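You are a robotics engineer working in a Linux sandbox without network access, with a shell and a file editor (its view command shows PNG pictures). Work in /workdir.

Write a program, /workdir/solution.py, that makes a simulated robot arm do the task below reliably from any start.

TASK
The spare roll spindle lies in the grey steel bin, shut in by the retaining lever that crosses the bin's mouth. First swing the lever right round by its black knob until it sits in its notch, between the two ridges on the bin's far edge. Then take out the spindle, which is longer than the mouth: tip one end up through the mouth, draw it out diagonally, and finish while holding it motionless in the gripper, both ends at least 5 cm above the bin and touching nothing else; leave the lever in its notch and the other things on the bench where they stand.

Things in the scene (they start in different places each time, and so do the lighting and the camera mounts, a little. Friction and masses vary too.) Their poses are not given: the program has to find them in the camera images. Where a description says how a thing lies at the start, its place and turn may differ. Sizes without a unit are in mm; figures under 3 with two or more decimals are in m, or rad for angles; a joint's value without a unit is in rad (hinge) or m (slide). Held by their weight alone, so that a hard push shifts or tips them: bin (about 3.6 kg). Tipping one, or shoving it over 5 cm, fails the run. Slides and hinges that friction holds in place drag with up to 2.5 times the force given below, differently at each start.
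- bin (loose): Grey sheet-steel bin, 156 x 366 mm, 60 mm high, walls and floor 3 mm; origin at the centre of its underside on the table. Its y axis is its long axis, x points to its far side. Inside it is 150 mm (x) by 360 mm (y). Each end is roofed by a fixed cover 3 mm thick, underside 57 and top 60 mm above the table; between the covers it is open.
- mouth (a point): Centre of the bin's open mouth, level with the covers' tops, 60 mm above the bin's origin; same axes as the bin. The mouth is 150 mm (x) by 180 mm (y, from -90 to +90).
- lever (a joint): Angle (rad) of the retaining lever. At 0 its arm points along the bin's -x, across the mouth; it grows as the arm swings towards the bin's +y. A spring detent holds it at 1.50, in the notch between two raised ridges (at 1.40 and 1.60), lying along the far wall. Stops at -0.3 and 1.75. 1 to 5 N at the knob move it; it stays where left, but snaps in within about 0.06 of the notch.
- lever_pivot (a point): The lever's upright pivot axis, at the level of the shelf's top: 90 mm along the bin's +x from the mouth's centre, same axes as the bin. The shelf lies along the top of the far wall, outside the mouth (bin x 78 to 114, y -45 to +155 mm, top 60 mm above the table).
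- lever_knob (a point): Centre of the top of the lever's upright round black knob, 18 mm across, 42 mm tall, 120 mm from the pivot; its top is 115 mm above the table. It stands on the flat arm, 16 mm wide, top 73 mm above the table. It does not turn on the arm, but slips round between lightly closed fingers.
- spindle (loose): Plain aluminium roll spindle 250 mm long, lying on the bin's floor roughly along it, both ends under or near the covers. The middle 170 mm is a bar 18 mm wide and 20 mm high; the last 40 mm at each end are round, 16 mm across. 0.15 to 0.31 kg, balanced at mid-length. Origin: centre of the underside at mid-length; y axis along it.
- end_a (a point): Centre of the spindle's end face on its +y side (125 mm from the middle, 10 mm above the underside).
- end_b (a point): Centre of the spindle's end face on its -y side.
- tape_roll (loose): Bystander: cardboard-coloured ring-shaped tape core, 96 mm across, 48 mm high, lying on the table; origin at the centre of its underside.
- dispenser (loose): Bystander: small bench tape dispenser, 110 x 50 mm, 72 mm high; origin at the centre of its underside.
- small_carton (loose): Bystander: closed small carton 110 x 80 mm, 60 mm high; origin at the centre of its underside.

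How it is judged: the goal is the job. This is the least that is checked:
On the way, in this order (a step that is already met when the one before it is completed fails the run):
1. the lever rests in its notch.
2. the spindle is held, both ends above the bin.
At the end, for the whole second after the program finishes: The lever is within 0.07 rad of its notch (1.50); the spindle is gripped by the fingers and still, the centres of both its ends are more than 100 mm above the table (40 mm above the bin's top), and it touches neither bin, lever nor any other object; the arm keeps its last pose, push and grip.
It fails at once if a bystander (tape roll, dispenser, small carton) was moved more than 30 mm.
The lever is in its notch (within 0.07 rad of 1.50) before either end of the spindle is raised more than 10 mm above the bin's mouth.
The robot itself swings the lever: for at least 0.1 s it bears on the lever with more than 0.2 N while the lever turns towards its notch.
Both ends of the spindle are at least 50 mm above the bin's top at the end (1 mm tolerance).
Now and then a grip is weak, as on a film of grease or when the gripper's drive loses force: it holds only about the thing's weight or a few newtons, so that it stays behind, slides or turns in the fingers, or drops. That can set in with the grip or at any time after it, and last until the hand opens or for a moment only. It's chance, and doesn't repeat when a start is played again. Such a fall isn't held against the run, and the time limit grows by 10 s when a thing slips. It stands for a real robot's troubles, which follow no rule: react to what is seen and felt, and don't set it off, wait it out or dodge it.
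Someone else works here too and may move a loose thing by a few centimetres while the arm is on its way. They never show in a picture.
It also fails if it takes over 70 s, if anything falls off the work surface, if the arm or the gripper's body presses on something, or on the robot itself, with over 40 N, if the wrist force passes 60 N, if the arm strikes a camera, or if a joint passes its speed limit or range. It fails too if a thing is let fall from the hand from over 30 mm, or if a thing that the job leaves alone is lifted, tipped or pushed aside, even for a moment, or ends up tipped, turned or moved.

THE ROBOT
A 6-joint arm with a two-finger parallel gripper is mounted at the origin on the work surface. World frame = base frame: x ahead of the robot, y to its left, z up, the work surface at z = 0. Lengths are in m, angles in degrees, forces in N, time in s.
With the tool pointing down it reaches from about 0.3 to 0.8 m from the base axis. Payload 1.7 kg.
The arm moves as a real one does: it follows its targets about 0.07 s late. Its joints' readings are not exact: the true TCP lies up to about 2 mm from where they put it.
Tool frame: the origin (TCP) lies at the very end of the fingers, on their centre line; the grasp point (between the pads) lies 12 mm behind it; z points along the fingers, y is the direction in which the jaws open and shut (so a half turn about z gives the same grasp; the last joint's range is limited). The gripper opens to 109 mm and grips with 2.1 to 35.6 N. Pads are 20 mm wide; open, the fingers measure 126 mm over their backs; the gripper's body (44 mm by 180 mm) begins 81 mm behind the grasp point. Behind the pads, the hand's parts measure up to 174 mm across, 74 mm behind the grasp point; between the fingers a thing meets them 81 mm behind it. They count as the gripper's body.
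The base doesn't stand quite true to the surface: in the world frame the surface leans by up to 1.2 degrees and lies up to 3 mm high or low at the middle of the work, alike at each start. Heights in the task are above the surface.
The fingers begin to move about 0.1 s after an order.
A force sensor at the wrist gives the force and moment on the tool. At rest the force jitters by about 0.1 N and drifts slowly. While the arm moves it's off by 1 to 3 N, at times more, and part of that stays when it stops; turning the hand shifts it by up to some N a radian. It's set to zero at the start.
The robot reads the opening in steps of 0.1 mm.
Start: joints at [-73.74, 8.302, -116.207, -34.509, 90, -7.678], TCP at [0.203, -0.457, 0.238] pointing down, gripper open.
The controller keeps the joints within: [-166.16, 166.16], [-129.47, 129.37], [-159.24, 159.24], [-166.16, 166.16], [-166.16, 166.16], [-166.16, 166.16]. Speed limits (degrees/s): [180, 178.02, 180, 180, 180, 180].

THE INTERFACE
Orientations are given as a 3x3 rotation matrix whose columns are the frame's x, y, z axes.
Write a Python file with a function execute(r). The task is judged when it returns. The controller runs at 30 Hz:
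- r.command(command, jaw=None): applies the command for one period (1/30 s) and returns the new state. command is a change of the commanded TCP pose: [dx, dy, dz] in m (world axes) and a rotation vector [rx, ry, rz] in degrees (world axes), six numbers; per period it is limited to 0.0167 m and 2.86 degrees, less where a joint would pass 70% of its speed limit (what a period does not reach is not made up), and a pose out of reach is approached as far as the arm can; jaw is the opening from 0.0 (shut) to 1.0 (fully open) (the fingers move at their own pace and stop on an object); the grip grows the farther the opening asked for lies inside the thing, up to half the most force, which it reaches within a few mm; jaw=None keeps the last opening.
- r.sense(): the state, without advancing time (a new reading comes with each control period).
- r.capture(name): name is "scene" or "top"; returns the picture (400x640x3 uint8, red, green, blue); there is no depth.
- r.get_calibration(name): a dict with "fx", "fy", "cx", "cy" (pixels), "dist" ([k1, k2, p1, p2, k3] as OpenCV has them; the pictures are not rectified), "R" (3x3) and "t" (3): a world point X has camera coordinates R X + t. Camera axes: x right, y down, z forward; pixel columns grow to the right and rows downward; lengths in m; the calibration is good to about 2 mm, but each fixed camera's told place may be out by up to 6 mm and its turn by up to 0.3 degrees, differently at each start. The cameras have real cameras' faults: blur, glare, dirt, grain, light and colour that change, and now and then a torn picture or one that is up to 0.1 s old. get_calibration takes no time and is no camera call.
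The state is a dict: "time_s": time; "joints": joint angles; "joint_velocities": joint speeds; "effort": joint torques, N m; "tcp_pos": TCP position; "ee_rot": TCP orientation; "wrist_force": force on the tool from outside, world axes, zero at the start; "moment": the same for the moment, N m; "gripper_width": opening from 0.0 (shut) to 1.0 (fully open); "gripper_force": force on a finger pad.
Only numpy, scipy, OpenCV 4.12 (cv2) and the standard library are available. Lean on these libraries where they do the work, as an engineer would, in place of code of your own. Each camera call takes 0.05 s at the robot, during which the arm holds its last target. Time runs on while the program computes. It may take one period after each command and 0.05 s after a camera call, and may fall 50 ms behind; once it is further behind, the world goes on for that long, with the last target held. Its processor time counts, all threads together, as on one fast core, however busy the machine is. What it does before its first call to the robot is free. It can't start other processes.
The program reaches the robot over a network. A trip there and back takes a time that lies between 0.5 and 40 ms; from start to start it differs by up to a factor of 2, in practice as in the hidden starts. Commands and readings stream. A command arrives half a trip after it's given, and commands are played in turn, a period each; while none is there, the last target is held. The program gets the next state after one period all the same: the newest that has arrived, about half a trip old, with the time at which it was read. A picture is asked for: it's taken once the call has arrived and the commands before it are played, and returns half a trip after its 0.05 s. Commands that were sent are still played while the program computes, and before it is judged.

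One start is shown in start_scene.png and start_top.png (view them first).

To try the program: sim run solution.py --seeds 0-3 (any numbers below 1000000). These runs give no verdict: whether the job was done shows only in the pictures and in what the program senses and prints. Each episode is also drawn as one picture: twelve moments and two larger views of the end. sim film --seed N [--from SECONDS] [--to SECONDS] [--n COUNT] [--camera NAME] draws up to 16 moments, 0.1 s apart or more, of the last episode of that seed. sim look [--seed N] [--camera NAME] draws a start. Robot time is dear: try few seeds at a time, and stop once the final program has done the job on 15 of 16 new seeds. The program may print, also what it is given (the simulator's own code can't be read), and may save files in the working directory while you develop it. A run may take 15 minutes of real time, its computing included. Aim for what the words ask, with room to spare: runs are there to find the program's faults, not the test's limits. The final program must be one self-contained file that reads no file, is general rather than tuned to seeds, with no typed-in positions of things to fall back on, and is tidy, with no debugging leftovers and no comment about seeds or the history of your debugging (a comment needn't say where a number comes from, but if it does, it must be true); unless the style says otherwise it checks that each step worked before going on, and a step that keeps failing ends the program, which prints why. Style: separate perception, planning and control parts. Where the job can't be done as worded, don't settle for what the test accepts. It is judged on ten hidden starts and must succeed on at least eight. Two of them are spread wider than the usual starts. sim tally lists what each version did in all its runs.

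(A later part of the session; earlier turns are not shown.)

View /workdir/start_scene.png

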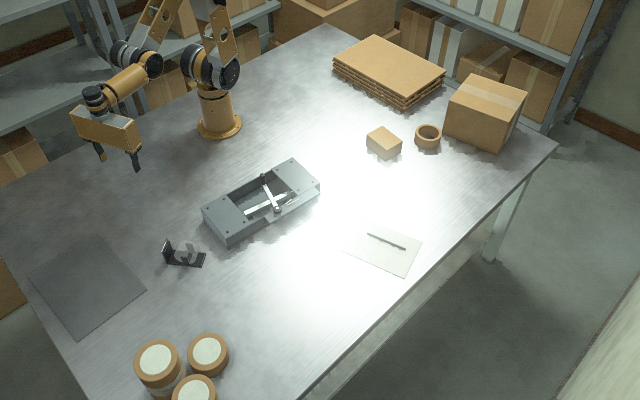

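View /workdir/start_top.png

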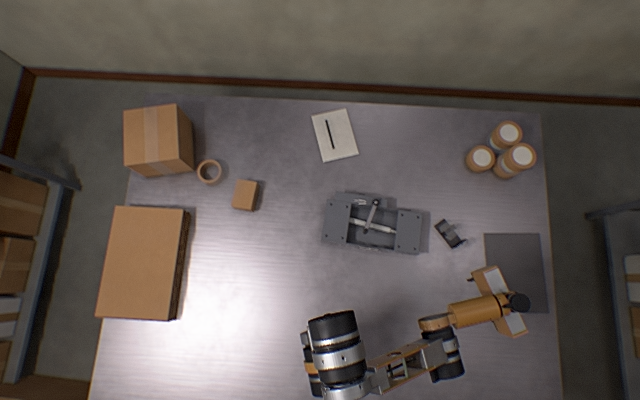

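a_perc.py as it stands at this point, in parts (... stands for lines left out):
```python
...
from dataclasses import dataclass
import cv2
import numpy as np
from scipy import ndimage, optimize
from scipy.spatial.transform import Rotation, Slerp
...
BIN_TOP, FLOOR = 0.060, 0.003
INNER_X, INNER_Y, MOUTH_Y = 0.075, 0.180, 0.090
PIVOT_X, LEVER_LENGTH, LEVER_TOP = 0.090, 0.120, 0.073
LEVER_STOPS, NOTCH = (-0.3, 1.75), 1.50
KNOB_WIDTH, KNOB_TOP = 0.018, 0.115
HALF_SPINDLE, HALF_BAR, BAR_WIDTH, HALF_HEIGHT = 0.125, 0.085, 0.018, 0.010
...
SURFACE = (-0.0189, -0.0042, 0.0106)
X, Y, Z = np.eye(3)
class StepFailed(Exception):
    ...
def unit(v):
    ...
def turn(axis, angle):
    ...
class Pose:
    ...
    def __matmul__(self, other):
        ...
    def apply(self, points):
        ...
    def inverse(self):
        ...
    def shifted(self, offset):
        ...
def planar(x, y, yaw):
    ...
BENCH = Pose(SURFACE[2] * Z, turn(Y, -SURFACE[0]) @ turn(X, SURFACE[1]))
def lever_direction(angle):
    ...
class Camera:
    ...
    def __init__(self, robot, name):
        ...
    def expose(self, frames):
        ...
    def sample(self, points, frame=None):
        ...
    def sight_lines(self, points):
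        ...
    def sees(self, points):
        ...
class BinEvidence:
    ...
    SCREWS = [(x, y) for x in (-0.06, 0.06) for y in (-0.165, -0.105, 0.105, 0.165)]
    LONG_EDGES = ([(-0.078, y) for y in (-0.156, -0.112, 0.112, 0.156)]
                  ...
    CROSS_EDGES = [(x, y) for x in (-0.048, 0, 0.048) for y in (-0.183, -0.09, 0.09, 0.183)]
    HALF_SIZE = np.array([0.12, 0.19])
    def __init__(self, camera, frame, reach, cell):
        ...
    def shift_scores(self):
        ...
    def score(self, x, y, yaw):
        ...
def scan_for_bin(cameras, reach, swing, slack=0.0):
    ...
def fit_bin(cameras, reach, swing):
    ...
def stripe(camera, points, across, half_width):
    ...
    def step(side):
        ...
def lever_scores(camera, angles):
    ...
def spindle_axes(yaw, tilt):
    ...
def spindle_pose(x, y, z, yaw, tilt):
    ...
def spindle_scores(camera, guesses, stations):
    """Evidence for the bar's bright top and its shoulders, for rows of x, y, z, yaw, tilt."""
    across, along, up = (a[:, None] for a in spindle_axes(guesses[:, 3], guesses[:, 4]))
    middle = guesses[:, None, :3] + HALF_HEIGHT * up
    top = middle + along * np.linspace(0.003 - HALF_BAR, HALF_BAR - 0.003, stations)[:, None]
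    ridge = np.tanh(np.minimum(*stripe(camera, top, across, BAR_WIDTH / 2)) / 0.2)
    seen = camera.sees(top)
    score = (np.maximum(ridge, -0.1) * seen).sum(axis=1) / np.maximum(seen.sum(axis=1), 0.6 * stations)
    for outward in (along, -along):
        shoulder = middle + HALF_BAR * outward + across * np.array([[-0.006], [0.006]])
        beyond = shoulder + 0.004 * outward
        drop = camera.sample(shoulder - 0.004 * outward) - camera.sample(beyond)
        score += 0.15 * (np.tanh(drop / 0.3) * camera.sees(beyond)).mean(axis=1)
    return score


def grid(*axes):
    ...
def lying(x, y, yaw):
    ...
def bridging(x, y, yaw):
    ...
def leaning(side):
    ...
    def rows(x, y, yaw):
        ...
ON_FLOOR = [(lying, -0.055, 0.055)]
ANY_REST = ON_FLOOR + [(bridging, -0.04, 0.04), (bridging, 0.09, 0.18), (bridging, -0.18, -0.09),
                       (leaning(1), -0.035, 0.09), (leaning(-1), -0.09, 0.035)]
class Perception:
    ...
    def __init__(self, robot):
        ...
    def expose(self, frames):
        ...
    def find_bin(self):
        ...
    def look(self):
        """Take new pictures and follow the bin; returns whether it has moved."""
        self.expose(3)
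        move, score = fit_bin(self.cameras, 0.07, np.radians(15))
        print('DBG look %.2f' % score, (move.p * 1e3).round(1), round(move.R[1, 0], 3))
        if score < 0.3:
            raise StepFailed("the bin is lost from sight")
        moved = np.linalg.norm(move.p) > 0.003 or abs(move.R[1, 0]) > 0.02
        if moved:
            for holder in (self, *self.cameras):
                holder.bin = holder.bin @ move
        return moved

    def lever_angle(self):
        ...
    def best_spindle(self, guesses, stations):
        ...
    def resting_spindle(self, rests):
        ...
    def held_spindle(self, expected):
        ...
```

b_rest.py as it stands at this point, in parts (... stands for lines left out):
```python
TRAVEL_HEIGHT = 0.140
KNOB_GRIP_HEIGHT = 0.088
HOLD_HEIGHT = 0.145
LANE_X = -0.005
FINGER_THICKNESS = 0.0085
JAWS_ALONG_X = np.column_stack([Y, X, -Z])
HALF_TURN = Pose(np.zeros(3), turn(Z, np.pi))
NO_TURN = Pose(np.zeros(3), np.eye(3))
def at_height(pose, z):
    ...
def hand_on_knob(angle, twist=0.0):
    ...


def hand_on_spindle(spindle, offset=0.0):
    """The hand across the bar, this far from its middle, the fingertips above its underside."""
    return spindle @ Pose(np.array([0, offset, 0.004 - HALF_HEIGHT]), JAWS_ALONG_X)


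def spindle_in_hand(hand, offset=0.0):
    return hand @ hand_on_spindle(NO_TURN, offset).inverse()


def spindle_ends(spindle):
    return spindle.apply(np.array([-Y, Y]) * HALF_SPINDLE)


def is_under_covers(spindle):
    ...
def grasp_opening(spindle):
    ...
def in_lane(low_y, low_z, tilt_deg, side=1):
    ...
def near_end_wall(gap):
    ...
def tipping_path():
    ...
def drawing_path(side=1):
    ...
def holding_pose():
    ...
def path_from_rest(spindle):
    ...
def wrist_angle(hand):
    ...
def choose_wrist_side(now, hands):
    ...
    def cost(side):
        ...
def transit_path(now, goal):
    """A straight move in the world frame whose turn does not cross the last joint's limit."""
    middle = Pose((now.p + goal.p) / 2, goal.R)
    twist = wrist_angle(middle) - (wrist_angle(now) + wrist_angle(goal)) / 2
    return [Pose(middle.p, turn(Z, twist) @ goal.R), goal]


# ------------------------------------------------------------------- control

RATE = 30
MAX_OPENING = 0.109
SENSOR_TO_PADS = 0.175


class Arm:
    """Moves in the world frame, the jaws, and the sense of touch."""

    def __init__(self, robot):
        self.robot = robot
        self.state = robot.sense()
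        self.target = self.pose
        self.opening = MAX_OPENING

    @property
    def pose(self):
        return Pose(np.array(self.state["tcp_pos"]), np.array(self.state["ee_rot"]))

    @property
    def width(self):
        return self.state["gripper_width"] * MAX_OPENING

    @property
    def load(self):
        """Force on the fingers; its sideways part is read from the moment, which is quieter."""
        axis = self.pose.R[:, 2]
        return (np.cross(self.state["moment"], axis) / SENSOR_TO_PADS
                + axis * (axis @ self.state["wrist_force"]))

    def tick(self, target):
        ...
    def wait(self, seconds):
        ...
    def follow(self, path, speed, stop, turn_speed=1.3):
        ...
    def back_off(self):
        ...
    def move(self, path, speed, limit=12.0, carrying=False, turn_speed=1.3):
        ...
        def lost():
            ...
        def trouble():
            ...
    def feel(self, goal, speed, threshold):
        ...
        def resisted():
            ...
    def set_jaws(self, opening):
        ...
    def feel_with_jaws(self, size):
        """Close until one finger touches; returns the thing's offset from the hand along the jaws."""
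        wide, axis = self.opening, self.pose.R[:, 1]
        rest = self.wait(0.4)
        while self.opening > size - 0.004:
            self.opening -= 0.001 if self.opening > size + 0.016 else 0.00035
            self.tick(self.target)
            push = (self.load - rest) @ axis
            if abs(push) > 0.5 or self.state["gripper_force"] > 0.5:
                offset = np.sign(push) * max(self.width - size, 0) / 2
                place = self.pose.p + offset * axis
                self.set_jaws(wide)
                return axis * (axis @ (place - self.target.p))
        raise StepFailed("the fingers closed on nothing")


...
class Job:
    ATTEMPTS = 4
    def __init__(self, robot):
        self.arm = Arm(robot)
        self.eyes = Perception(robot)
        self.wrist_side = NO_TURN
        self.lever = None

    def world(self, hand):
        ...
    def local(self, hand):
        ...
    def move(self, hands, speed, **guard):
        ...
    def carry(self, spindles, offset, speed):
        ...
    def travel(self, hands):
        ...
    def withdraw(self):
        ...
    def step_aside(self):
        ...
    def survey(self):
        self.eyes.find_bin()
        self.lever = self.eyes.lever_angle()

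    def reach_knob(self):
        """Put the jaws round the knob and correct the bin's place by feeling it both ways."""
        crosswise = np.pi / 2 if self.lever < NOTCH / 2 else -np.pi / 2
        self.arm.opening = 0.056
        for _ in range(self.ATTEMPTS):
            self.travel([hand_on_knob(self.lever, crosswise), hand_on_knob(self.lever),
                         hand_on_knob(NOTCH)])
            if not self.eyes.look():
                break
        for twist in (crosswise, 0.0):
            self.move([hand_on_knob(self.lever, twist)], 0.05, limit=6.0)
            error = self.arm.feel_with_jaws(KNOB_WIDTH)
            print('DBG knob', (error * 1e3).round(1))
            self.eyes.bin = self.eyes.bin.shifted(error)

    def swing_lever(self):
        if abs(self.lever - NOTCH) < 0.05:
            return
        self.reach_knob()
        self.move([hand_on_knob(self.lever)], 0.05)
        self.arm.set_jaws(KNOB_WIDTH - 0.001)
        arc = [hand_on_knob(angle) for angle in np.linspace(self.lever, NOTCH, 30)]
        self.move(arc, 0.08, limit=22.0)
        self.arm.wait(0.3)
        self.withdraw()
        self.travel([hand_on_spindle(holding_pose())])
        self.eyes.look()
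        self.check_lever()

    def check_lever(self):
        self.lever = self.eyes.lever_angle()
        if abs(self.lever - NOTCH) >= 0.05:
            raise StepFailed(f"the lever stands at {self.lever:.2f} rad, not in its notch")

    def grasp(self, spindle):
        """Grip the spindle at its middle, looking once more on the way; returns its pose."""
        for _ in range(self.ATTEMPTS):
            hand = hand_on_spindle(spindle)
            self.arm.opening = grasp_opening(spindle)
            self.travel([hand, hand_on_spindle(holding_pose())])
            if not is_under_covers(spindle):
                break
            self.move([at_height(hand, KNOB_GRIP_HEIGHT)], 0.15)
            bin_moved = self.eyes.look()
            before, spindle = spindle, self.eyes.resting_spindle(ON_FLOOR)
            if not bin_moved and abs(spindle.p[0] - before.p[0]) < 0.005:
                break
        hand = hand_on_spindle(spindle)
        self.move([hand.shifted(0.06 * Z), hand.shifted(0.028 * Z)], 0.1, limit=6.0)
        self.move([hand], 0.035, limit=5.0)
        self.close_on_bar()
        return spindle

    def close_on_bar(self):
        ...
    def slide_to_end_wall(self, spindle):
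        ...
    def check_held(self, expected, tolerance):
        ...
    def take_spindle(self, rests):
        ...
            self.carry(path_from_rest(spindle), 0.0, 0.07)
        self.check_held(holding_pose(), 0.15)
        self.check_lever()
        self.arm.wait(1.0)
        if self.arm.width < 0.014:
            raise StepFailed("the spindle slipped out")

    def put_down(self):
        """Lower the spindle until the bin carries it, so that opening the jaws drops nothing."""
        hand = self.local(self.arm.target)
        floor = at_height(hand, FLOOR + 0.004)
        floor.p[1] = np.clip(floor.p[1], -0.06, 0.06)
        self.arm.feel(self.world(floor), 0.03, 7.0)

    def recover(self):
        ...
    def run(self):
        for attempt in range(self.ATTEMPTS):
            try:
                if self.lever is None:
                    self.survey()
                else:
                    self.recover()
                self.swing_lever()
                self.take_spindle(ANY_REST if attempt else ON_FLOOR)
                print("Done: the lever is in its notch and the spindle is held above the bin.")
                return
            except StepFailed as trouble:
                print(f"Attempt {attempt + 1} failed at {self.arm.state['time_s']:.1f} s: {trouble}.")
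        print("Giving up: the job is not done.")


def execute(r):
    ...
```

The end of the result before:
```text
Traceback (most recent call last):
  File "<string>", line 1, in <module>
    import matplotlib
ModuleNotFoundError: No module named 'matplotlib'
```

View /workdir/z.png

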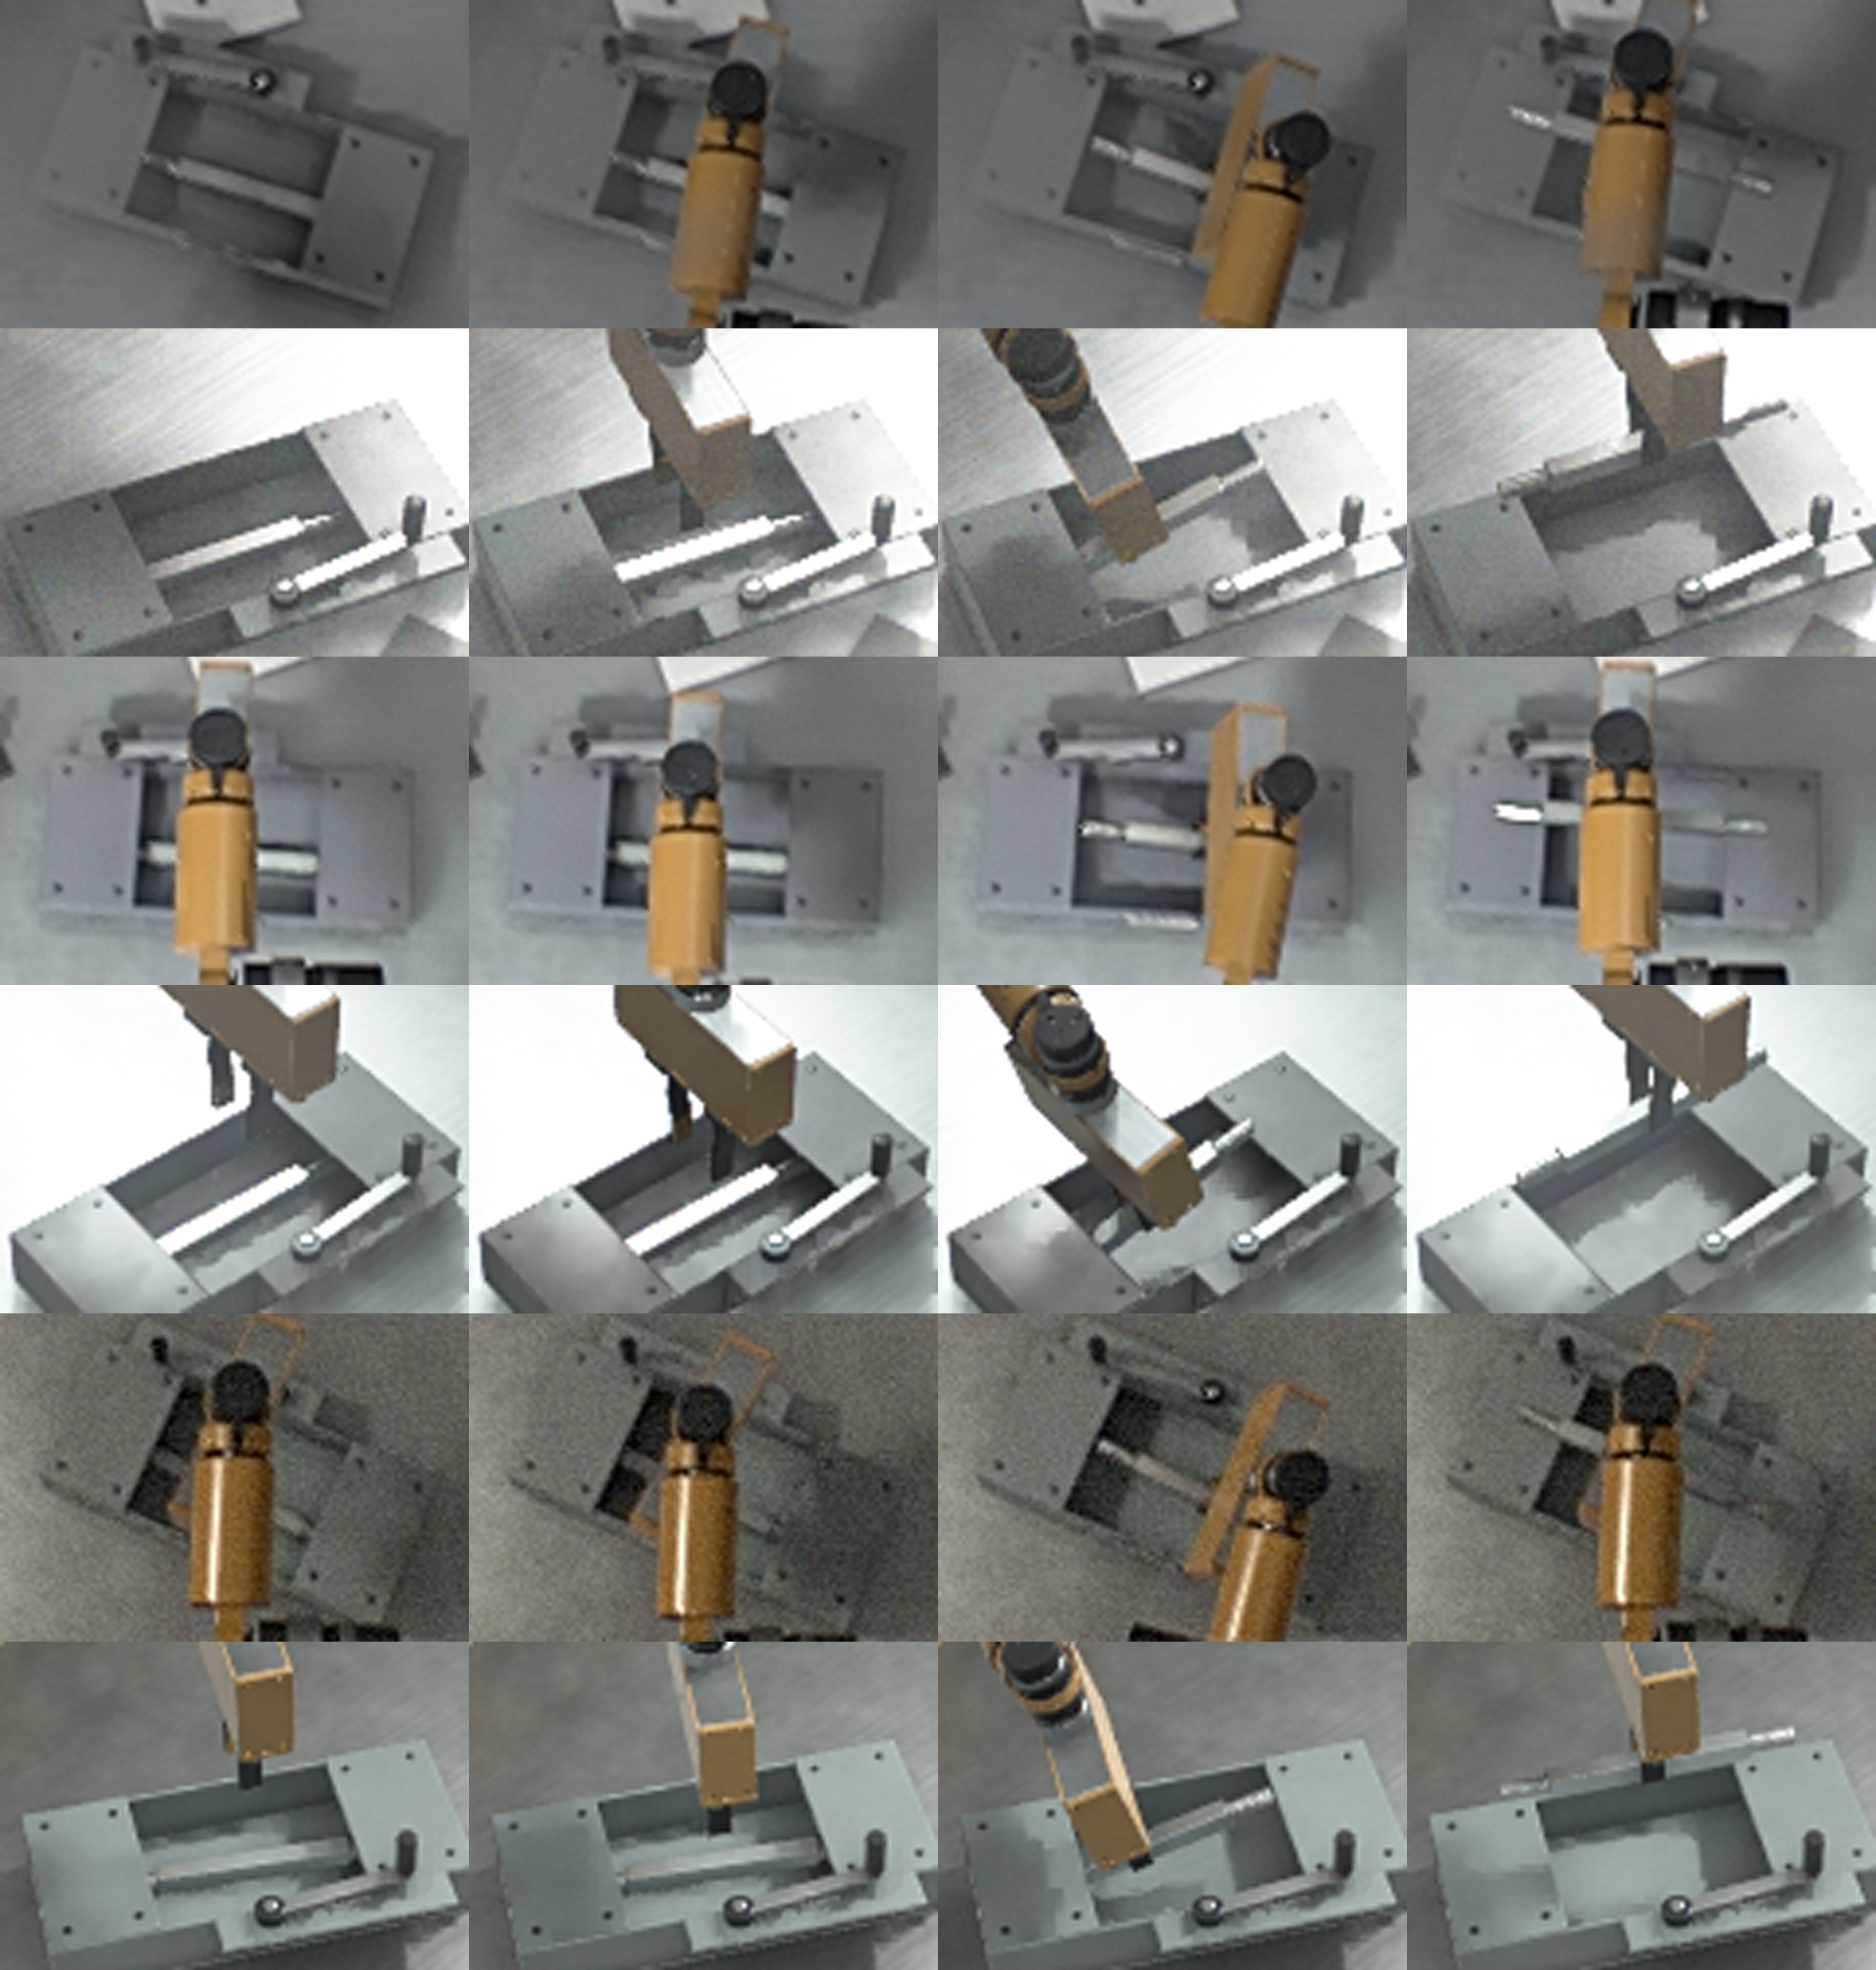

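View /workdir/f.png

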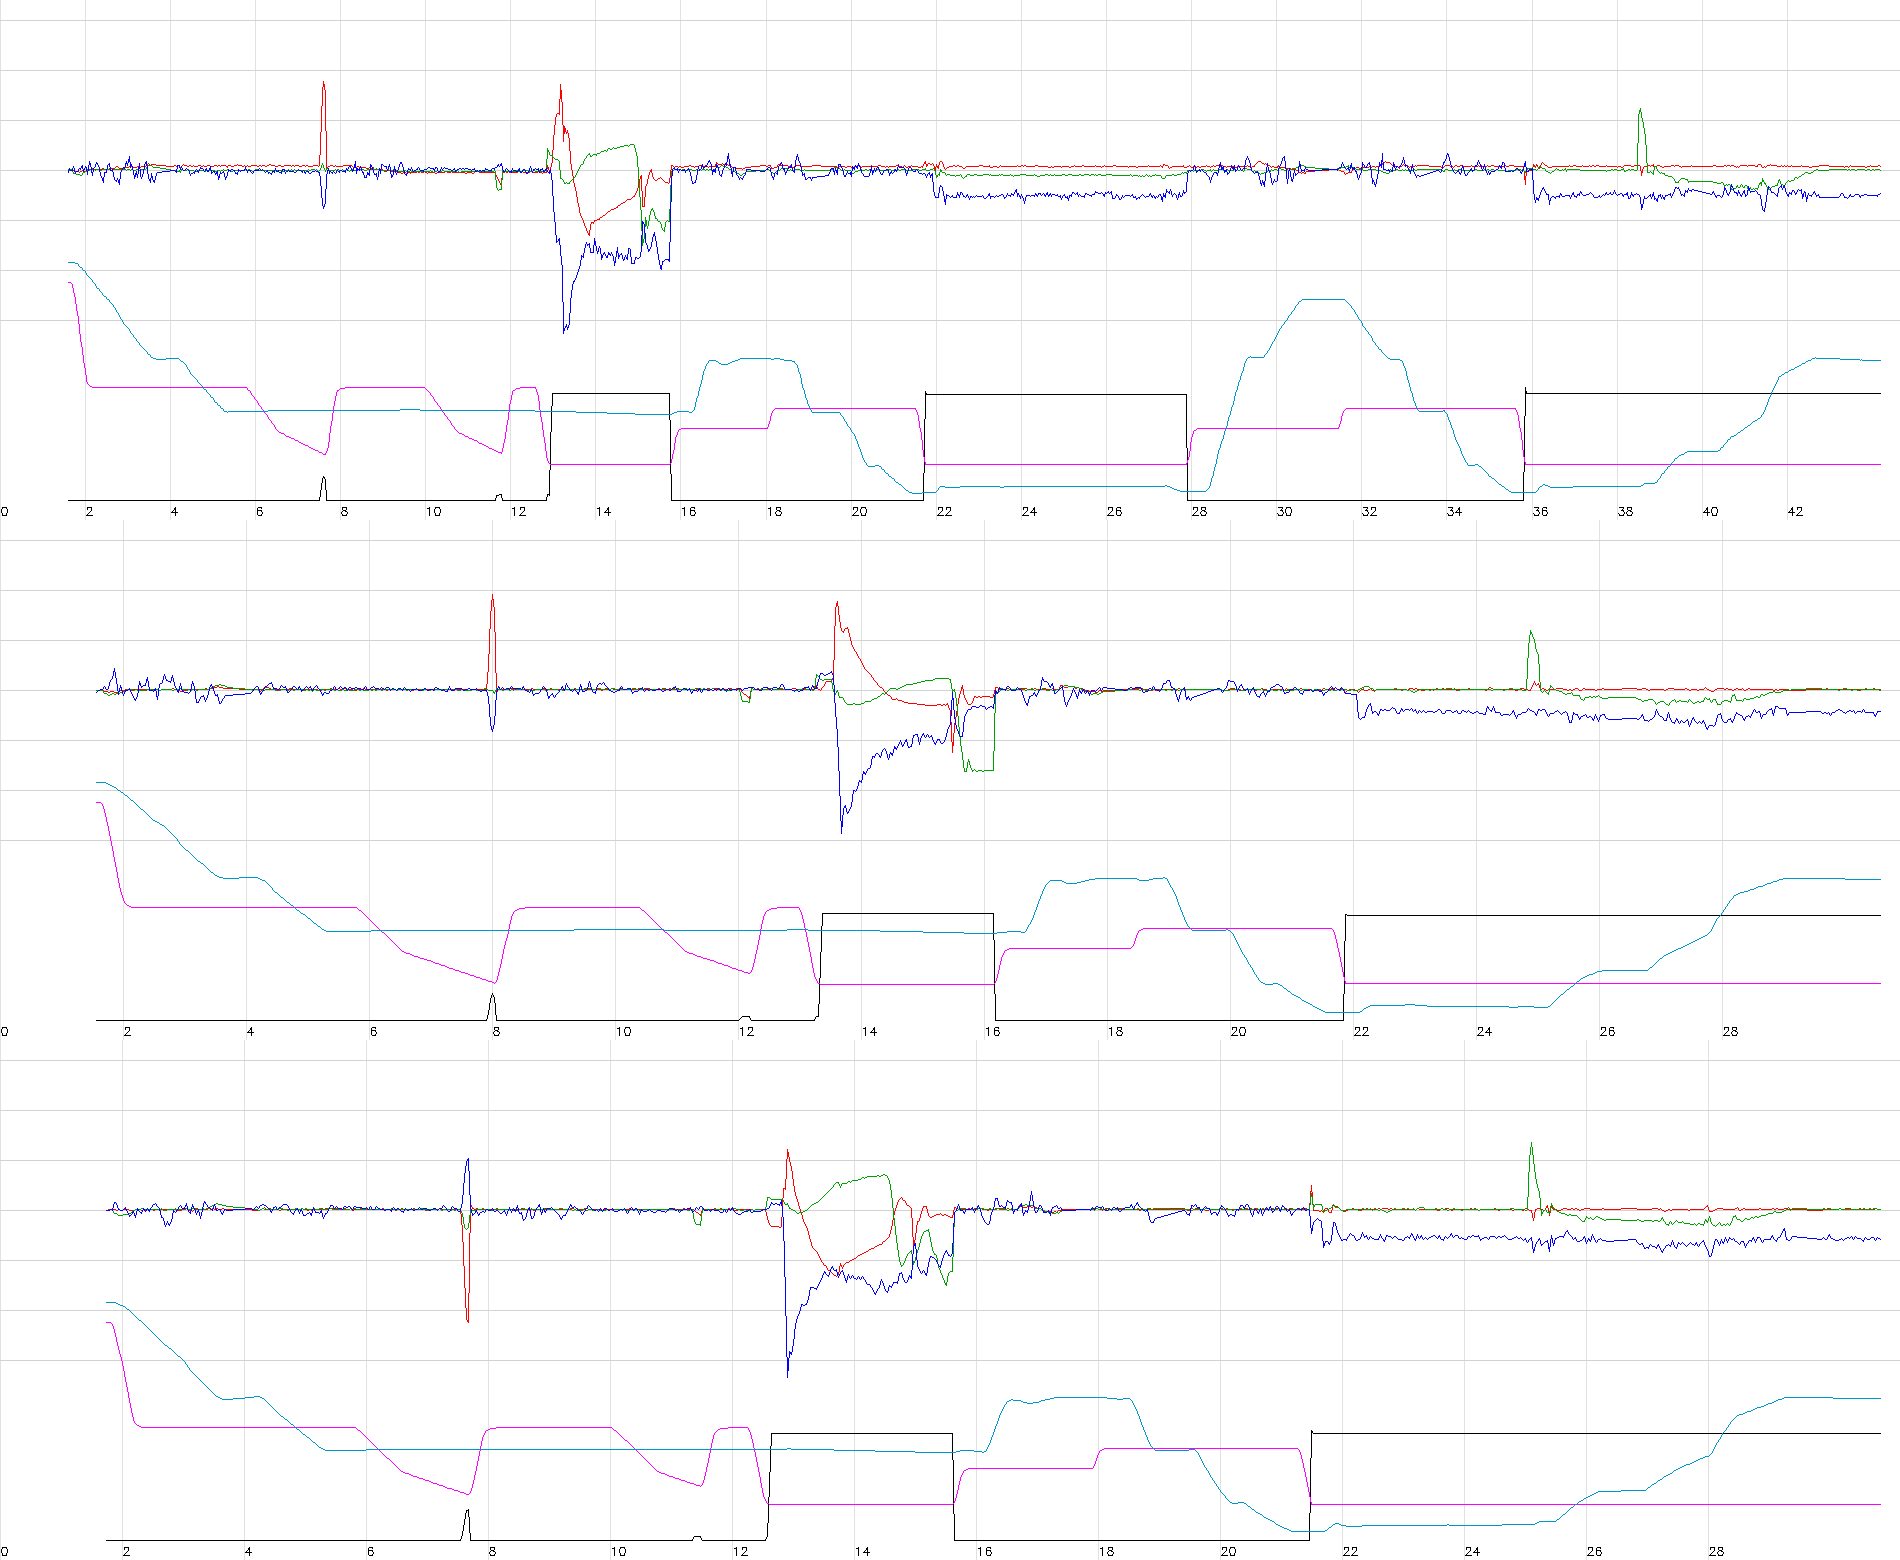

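```bash
cd /workdir; python3 - <<'E'
def rep(s,a,b):
    assert s.count(a)==1,a
    return s.replace(a,b)
s=open('a_perc.py').read()
s=rep(s,"""    score = (np.maximum(ridge, -0.1) * seen).sum(axis=1) / np.maximum(seen.sum(axis=1), 0.6 * stations)
""","""    score = (np.maximum(ridge, -0.1) * seen).mean(axis=1) / (0.45 + 0.55 * seen.mean(axis=1))
""")
s=rep(s,"""        moved = np.linalg.norm(move.p) > 0.003 or abs(move.R[1, 0]) > 0.02
        if moved:
""","""        distance = max(np.linalg.norm(move.p), abs(move.R[1, 0]) * LEVER_LENGTH)
        if distance > 0.0015:
""")
s=rep(s,"return moved\n","return distance > 0.004\n")
open('a_perc.py','w').write(s)
s=open('b_rest.py').read()
s=rep(s,"0.175\n","0.20\n")
s=rep(s,"size + 0.016 else 0.00035","size + 0.018 else 0.0003")
s=rep(s,"KNOB_WIDTH - 0.001","KNOB_WIDTH + 0.001")
s=rep(s,"np.linspace(self.lever, NOTCH, 30)","np.linspace(self.lever, NOTCH + 0.005, 30)")
s=rep(s,"""        self.eyes.find_bin()
        self.lever = self.eyes.lever_angle()
""","""        self.eyes.find_bin()
        self.spindle = self.eyes.resting_spindle(ON_FLOOR)
        self.lever = self.eyes.lever_angle()
""")
s=rep(s,"        self.lever = None\n","        self.lever = None\n        self.spindle = None\n")
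a=s.index("    def grasp(self");b=s.index("    def put_down")
s=s[:a]+'''    def reach_spindle(self):
        """Put the jaws round the spindle, making sure on the way that it has not been moved."""
        for _ in range(self.ATTEMPTS):
            hand = hand_on_spindle(self.spindle)
            self.arm.opening = grasp_opening(self.spindle)
            self.travel([hand, hand_on_spindle(holding_pose())])
            self.move([hand.shifted(0.075 * Z)], 0.15)
            if not is_under_covers(self.spindle):
                break
            bin_moved = self.eyes.look()
            seen = self.eyes.resting_spindle(ON_FLOOR)
            if not on_same_line(seen, self.spindle):
                self.spindle = seen
            elif not bin_moved:
                break
            self.withdraw()
        else:
            raise StepFailed("the spindle does not stay in one place")
        self.move([hand.shifted(0.026 * Z)], 0.1, limit=6.0)
        self.move([hand], 0.035, limit=5.0)

    def grip_at_balance(self):
        """Grip, lift a little and weigh; grip anew until the spindle hangs firm and balanced."""
        for _ in range(self.ATTEMPTS):
            empty = self.arm.wait(0.4)
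            self.arm.set_jaws(0.0)
            if not 0.014 < self.arm.width < 0.025:
                raise StepFailed("the fingers did not close on the bar")
            self.carry([self.spindle.shifted(0.006 * Z)], 0.0, 0.03)
            load = self.arm.wait(0.5) - empty
            along = self.spindle.R[:, 1]
            weight = -load[2]
            to_middle = -load[:2] @ (self.eyes.bin.R @ along)[:2] * SENSOR_TO_PADS / max(weight, 1.5)
            print('DBG grip %.4f %.1f weight %.2f middle %.1f' % (self.arm.width, self.arm.state['gripper_force'], weight, to_middle * 1e3))
            if weight > 0.6 and abs(to_middle) < 0.007 and self.arm.grips_firmly:
                return
            self.arm.feel(self.world(hand_on_spindle(self.spindle)), 0.02, 5.0)
            self.arm.set_jaws(grasp_opening(self.spindle))
            self.spindle = self.spindle.shifted(np.clip(to_middle, -0.04, 0.04) * along)
            self.move([hand_on_spindle(self.spindle)], 0.05, limit=6.0)
        raise StepFailed("the spindle does not come up firm and balanced")

    def slide_to_end_wall(self):
        """Slide the spindle under a cover until it touches; returns the grip's offset on it."""
        self.carry([near_end_wall(0.014)], 0.0, 0.05)
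        touch = self.arm.feel(self.world(hand_on_spindle(near_end_wall(-0.017))), 0.010, 1.2)
        if touch is None:
            raise StepFailed("the spindle did not reach the bin's end wall")
        offset = self.local(touch).p[1] - near_end_wall(0.0).p[1]
        print('DBG offset', round(offset * 1e3, 1))
        return offset

    def check_held(self, expected, tolerance):
        self.arm.wait(0.15)
        self.eyes.expose(3)
        seen = self.eyes.held_spindle(expected)
        if np.arccos(min(seen.R[:, 1] @ expected.R[:, 1], 1)) > tolerance:
            raise StepFailed("the spindle turned in the fingers")
        if not self.arm.grips_firmly:
            raise StepFailed("the grip has given way")

    def check_still(self):
        change = self.arm.wait(0.3) - self.arm.wait(0.3)
        if not self.arm.grips_firmly or np.linalg.norm(change) > 0.8:
            raise StepFailed("the spindle does not rest in the fingers")

    def take_spindle(self):
        self.reach_spindle()
        self.grip_at_balance()
        if is_under_covers(self.spindle):
            offset = self.slide_to_end_wall()
            self.carry(tipping_path(), offset, 0.05)
            self.check_held(tipping_path()[-1], 0.09)
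            self.carry(drawing_path(), offset, 0.09)
        else:
            self.carry(path_from_rest(self.spindle), 0.0, 0.07)
        self.check_held(holding_pose(), 0.15)
        self.check_lever()
        self.check_still()

'''+s[b:]
s=rep(s,"self.take_spindle(ANY_REST if attempt else ON_FLOOR)","self.take_spindle()")
s=rep(s,"""        self.eyes.look()
        self.lever = self.eyes.lever_angle()
""","""        self.eyes.look()
        self.lever = self.eyes.lever_angle()
        self.spindle = self.eyes.resting_spindle(ANY_REST)
""")
s=rep(s,"""def spindle_in_hand(hand, offset=0.0):
    return hand @ hand_on_spindle(NO_TURN, offset).inverse()
""",'''def on_same_line(spindle, other):
    difference = other.inverse() @ spindle
    return abs(difference.p[0]) < 0.005 and abs(difference.R[1, 0]) < 0.07
''')
s=rep(s,"""    @property
    def load(self):""","""    @property
    def grips_firmly(self):
        return self.width > BAR_WIDTH / 2 and self.state["gripper_force"] > 9.0

    @property
    def load(self):""")
open('b_rest.py','w').write(s)
E
python3 t1.py | grep spindle | head -12; cat a_perc.py b_rest.py c_dev.py > dev.py; sim run dev.py --seeds 3-10 | grep -v drawn
```

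```text
DBG spindle [0.97 0.44 0.16 0.26 0.55 0.54] [0.007 0.02  0.013 0.065 0.   ]
DBG spindle [1.02 0.49 0.17 0.31 0.5  0.6 ] [-0.012  0.     0.013  0.015  0.   ]
DBG spindle [0.64 0.27 0.18 0.18 0.5  0.49] [-0.011  0.008  0.013 -0.07   0.   ]
DBG spindle [0.84 0.5  0.26 0.19 0.46 0.56] [-0.022  0.     0.013 -0.11   0.   ]
DBG spindle [0.9  0.43 0.2  0.22 0.51 0.52] [ 0.    -0.005  0.013 -0.105  0.   ]
DBG spindle [0.96 0.52 0.16 0.29 0.51 0.53] [-0.022 -0.005  0.013 -0.12   0.   ]
DBG spindle [1.01 0.47 0.23 0.25 0.56 0.56] [ 0.014  0.008  0.013 -0.04   0.   ]
DBG spindle [0.87 0.46 0.23 0.21 0.48 0.56] [-0.01   0.003  0.013  0.08   0.   ]
DBG spindle [0.82 0.47 0.23 0.29 0.56 0.61] [ 0.011  0.     0.013 -0.03   0.   ]
DBG spindle [0.97 0.51 0.28 0.37 0.56 0.6 ] [ 0.034  0.003  0.013 -0.015  0.   ]
DBG spindle [0.93 0.56 0.23 0.3  0.53 0.52] [-0.006 -0.02   0.013  0.08   0.   ]
DBG spindle [0.98 0.44 0.27 0.26 0.47 0.5 ] [-0.019  0.023  0.013 -0.09   0.   ]
seed 3: ran (32.23 s, 1.28 s of it while the program computed)
  peaks (forces smoothed over 0.04 s; joint_speed as a share of its limit): {'wrist_N': 7.95, 'joint_speed': 0.43}
  printed:
    key 06372
    DBG bin [0.91 0.97]
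    DBG spindle [0.84] [-0.022  0.     0.013 -0.11   0.   ]
    DBG lever 0.210 1.33 second 0.50
    DBG look 0.90 [-0.1 -0.   0. ] -0.001
    DBG knob [-4.6  1.9  0.1]
    DBG knob [ 0.6  1.4 -0. ]
    DBG look 0.90 [ 0.2 -0.1  0. ] 0.0
    DBG lever 1.494 1.46 second 0.59
    DBG look 0.89 [0. 0. 0.] -0.0
    DBG spindle [0.68] [-0.02   0.     0.013 -0.105  0.   ]
    DBG grip 0.0180 17.7 weight 1.96 middle 0.3
    DBG offset 2.9
    DBG held 0.59 [-2. 39.  9.] -0.06
    DBG held 0.32 [ 2. 40. -1.] -0.02
    DBG lever 1.494 1.43 second 0.47
    Done: the lever is in its notch and the spindle is held above the bin.
seed 4: ran (31.84 s, 1.29 s of it while the program computed)
  peaks (forces smoothed over 0.04 s; joint_speed as a share of its limit): {'wrist_N': 6.35, 'joint_speed': 0.4}
  printed:
    key 10608
    DBG bin [0.87 0.94]
    DBG spindle [0.91] [ 0.002 -0.002  0.013 -0.09   0.   ]
    DBG lever 0.286 1.13 second 0.23
    DBG look 0.78 [-1.7  0.5  0. ] -0.008
    DBG knob [ 7.  -3.7 -0.1]
    DBG knob [ 0.3  0.6 -0. ]
    DBG look 0.85 [3.4 0.6 0. ] 0.004
    DBG lever 1.490 1.29 second 0.40
    DBG look 0.81 [-0.6 -2.   0. ] 0.002
    DBG spindle [0.69] [-0.001 -0.002  0.013 -0.11   0.   ]
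    DBG grip 0.0179 17.8 weight 2.79 middle 2.8
    DBG offset 3.4
    DBG held 0.73 [ 2. 39.  9.] -0.04
    DBG held 0.31 [ 2. 40.  0.] 0.0
    DBG lever 1.502 1.27 second 0.37
    Done: the lever is in its notch and the spindle is held above the bin.
seed 5: stopped at 70.00 s: out of time (70.0 s, 2.27 s of it while the program computed)
  peaks (forces smoothed over 0.04 s; joint_speed as a share of its limit): {'wrist_N': 6.03, 'joint_speed': 0.4}
  printed:
    key 58081
    DBG bin [0.91 0.94]
    DBG spindle [0.96] [-0.022 -0.005  0.013 -0.12   0.   ]
    DBG lever -0.174 1.33 second 0.30
    DBG look 0.85 [-0.6  0.1  0. ] 0.002
    DBG knob [ 1.2  0.7 -0. ]
    DBG knob [-0.7  1.2  0. ]
    DBG look 0.90 [0. 0. 0.] -0.0
    DBG lever 1.498 1.16 second 0.75
    DBG look 0.85 [ 0.1 -0.3  0. ] 0.005
    DBG spindle [0.8] [-0.022 -0.002  0.013 -0.13   0.   ]
    DBG grip 0.0179 17.8 weight 2.99 middle -0.2
    DBG offset 0.7
    DBG held 0.41 [ 2. 35. -3.] -0.36
    Attempt 1 failed at 28.7 s: the spindle turned in the fingers.
    DBG look 0.91 [-0. -0.  0.] -0.0
    DBG lever 1.502 1.44 second 0.25
    DBG spindle [0.94 0.52 0.27 0.45 0.55 0.57] [-0.006 -0.042  0.013 -0.     0.   ]
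    DBG look 0.79 [-0.6  0.   0. ] -0.003
    DBG spindle [0.61] [-0.005  0.     0.013 -0.005  0.   ]
    DBG grip 0.0179 17.8 weight 2.73 middle -3.8
    DBG offset -1.1
    DBG held 0.39 [ 2. 35. -0.] -0.28
    Attempt 2 failed at 43.6 s: the spindle turned in the fingers.
    DBG look 0.92 [-0.1  0.   0. ] -0.001
    DBG lever 1.502 1.43 second 0.27
    DBG spindle [0.94 0.52 0.27 0.43 0.55 0.6 ] [-0.006 -0.042  0.013 -0.     0.   ]
    DBG look 0.79 [-1.   0.2  0. ] 0.0
    DBG spindle [0.58] [-0.005 -0.005  0.013 -0.01   0.   ]
    DBG grip 0.0179 17.8 weight 3.11 middle 5.3
    DBG offset -1.2
    DBG held 0.40 [ 0. 35.  1.] -0.24
    Attempt 3 failed at 58.5 s: the spindle turned in the fingers.
    DBG look 0.91 [-0.1  0.1  0. ] 0.0
    DBG lever 1.502 1.44 second 0.28
    DBG spindle [0.94 0.51 0.29 0.44 0.58 0.6 ] [-0.006 -0.042  0.013 -0.     0.   ]
    DBG look 0.80 [-1.   0.2  0. ] -0.0
    DBG spindle [0.61] [-0.005 -0.005  0.013 -0.01   0.   ]
seed 6: stopped at 70.00 s: out of time (70.0 s, 2.13 s of it while the program computed)
  peaks (forces smoothed over 0.04 s; joint_speed as a share of its limit): {'wrist_N': 11.68, 'joint_speed': 0.41}
  printed:
    key 05424
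    DBG bin [0.87 0.88]
    DBG spindle [1.02] [ 0.013  0.005  0.013 -0.04   0.   ]
    DBG lever 0.162 1.22 second 0.23
    DBG look 0.92 [ 1.  -0.8  0. ] -0.0
    DBG knob [-2.   0.7  0. ]
    DBG knob [ 0.5  1.4 -0. ]
    DBG look 0.91 [ 1.1 -0.5  0. ] 0.0
    DBG lever 1.506 1.50 second 0.39
    DBG look 0.87 [ 1. -1.  0.] -0.0
    DBG spindle [0.88] [ 0.015  0.005  0.013 -0.025  0.   ]
    DBG grip 0.0179 17.8 weight 1.73 middle 7.0
    DBG grip 0.0179 17.8 weight 1.53 middle -8.5
    DBG grip 0.0179 17.8 weight 1.64 middle -5.0
    DBG offset -2.9
    DBG held 0.67 [-3. 39.  9.] -0.04
    DBG held 0.30 [  0.  39. -10.] -0.24
    Attempt 1 failed at 37.9 s: the spindle turned in the fingers.
    DBG look 0.90 [ 0.3 -0.2  0. ] -0.004
    DBG lever 1.494 1.67 second 0.13
    DBG spindle [0.59 1.11 0.45 0.61 0.64 0.7 ] [-0.006  0.     0.069  0.015  0.   ]
    DBG grip 0.0180 17.6 weight 2.15 middle 1.0
    DBG held 0.31 [  3.  39. -10.] -0.26
    Attempt 2 failed at 50.8 s: the spindle turned in the fingers.
    DBG look 0.91 [ 0. -1.  0.] -0.001
    DBG lever 1.498 1.66 second 0.14
    DBG spindle [0.6  1.08 0.43 0.53 0.62 0.75] [-0.006  0.     0.069 -0.     0.   ]
    DBG grip 0.0181 17.6 weight 1.90 middle -2.0
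    DBG held 0.34 [ 0. 35. -6.] -0.16
    Attempt 3 failed at 63.5 s: the spindle turned in the fingers.
    DBG look 0.91 [ 0.4 -1.   0. ] -0.003
    DBG lever 1.498 1.65 second 0.15
    DBG spindle [0.6  1.12 0.44 0.62 0.64 0.7 ] [-0.005 -0.002  0.069 -0.015  0.   ]
seed 7: ran (37.56 s, 1.27 s of it while the program computed)
  peaks (forces smoothed over 0.04 s; joint_speed as a share of its limit): {'wrist_N': 6.17, 'joint_speed': 0.4}
  printed:
    key 15349
    DBG bin [0.94 0.93]
    DBG spindle [0.87] [-0.01   0.003  0.013  0.08   0.   ]
    DBG lever 0.242 1.25 second 0.47
    DBG look 0.88 [-1.  1.  0.] 0.0
    DBG knob [ 1.3 -0.2 -0. ]
    DBG knob [-0.5 -3.   0. ]
    DBG look 0.86 [ 0.5 -0.1  0. ] -0.003
    DBG lever 1.486 1.23 second 0.62
    DBG look 0.82 [0.5 0.1 0. ] -0.004
    DBG spindle [0.76] [-0.01   0.003  0.013  0.08   0.   ]
    DBG grip 0.0179 17.8 weight 2.84 middle 13.8
    DBG grip 0.0179 17.8 weight 2.45 middle -0.1
    DBG offset -2.4
    DBG held 0.58 [ 2. 39. 10.] -0.02
    DBG held 0.66 [2. 0. 0.] -0.02
    DBG lever 1.486 1.23 second 0.38
    Done: the lever is in its notch and the spindle is held above the bin.
seed 8: ran (30.85 s, 1.33 s of it while the program computed)
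  peaks (forces smoothed over 0.04 s; joint_speed as a share of its limit): {'wrist_N': 7.5, 'joint_speed': 0.4}
  printed:
    key 41895
    DBG bin [0.88 0.97]
    DBG spindle [0.82] [ 0.012  0.     0.013 -0.045  0.   ]
    DBG lever -0.138 1.26 second 0.36
    DBG look 0.86 [1.6 0.  0. ] -0.001
    DBG knob [-6.3 -2.4  0.1]
    DBG knob [-2.5  7.   0. ]
    DBG look 0.84 [0. 0. 0.] 0.001
    DBG lever 1.494 1.68 second 0.26
    DBG look 0.79 [-0.5 -0.2  0. ] 0.004
    DBG spindle [0.72] [ 0.011  0.     0.013 -0.05   0.   ]
    DBG grip 0.0179 17.7 weight 2.28 middle -3.4
    DBG offset 5.2
    DBG held 0.58 [-2. 39.  8.] -0.08
    DBG held 0.53 [  0. -40.  -3.] 0.08
    DBG lever 1.494 1.61 second 0.64
    Done: the lever is in its notch and the spindle is held above the bin.
seed 9: stopped at 70.00 s: out of time (70.0 s, 2.23 s of it while the program computed)
  peaks (forces smoothed over 0.04 s; joint_speed as a share of its limit): {'wrist_N': 6.71, 'joint_speed': 0.4}
  printed:
    key 39076
    DBG bin [0.89 0.94]
    DBG spindle [0.97] [ 0.033  0.003  0.013 -0.     0.   ]
    DBG lever -0.198 1.56 second 0.50
    DBG look 0.78 [-0.1 -3.   0. ] 0.0
    DBG knob [-3.6 -3.3  0.1]
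    DBG knob [-1.8  2.1  0. ]
    DBG look 0.81 [-1.4  2.1  0. ] -0.002
    DBG lever 1.506 1.58 second 0.60
    DBG look 0.77 [ 1.4 -0.9  0. ] 0.003
    DBG spindle [0.62] [ 0.031 -0.017  0.013  0.01   0.   ]
    DBG grip 0.0179 17.8 weight 3.00 middle -3.5
    DBG offset 0.1
    DBG held 0.30 [ 0. 40.  6.] -0.14
    Attempt 1 failed at 27.9 s: the spindle turned in the fingers.
    DBG look 0.87 [-2.1  1.8  0. ] -0.001
    DBG lever 1.514 1.58 second 0.37
    DBG spindle [0.95 0.6  0.19 0.39 0.57 0.57] [-0.003 -0.042  0.013  0.03   0.   ]
    DBG look 0.73 [ 0.9 -1.9  0. ] 0.002
    DBG spindle [0.56] [-0.004 -0.037  0.013  0.035  0.   ]
    DBG grip 0.0181 17.5 weight 3.05 middle -2.1
    DBG offset -1.1
    DBG held 0.29 [  2. -23.  26.] -1.12
    Attempt 2 failed at 43.1 s: the spindle turned in the fingers.
    DBG look 0.87 [-1.  2.  0.] -0.0
    DBG lever 1.514 1.63 second 0.34
    DBG spindle [0.94 0.58 0.22 0.41 0.54 0.59] [-0.006 -0.045  0.013 -0.     0.   ]
    DBG look 0.78 [ 2.2 -1.4  0. ] 0.008
    DBG spindle [0.6] [-0.009 -0.04   0.013  0.015  0.   ]
    DBG grip 0.0179 17.8 weight 2.80 middle -2.2
    DBG offset -3.5
    DBG held 0.30 [ 2. 35. -1.] -0.32
    Attempt 3 failed at 58.7 s: the spindle turned in the fingers.
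    DBG look 0.87 [-2.3  1.4  0. ] -0.008
    DBG lever 1.514 1.63 second 0.34
    DBG spindle [0.95 0.58 0.18 0.36 0.59 0.59] [-0.003 -0.042  0.013  0.04   0.   ]
    DBG look 0.70 [ 2.5 -0.6  0. ] 0.009
    DBG spindle [0.55] [-0.005 -0.037  0.013  0.04   0.   ]
seed 10: ran (32.56 s, 1.38 s of it while the program computed)
  peaks (forces smoothed over 0.04 s; joint_speed as a share of its limit): {'wrist_N': 10.41, 'joint_speed': 0.42}
  printed:
    key 06869
    DBG bin [0.87 0.89]
    DBG spindle [0.94] [-0.006 -0.012  0.013  0.065  0.   ]
    DBG lever 0.014 1.19 second 0.29
    DBG look 0.79 [-0.1 -0.   0. ] -0.001
    DBG knob [-2.4  0.8  0. ]
    DBG knob [-0.9 -2.3  0. ]
    DBG look 0.82 [0.1 0.  0. ] -0.001
    DBG lever 1.482 1.51 second 0.40
    DBG look 0.82 [ 0.5 -1.2  0. ] 0.003
    DBG spindle [0.86] [-0.007 -0.005  0.013  0.065  0.   ]
    DBG grip 0.0179 17.7 weight 2.07 middle -6.9
    DBG offset 5.3
    DBG held 0.62 [0. 0. 0.] 0.02
    DBG held 0.32 [2. 0. 0.] 0.0
    DBG lever 1.482 1.54 second 0.40
    Done: the lever is in its notch and the spindle is held above the bin.
8 run
```

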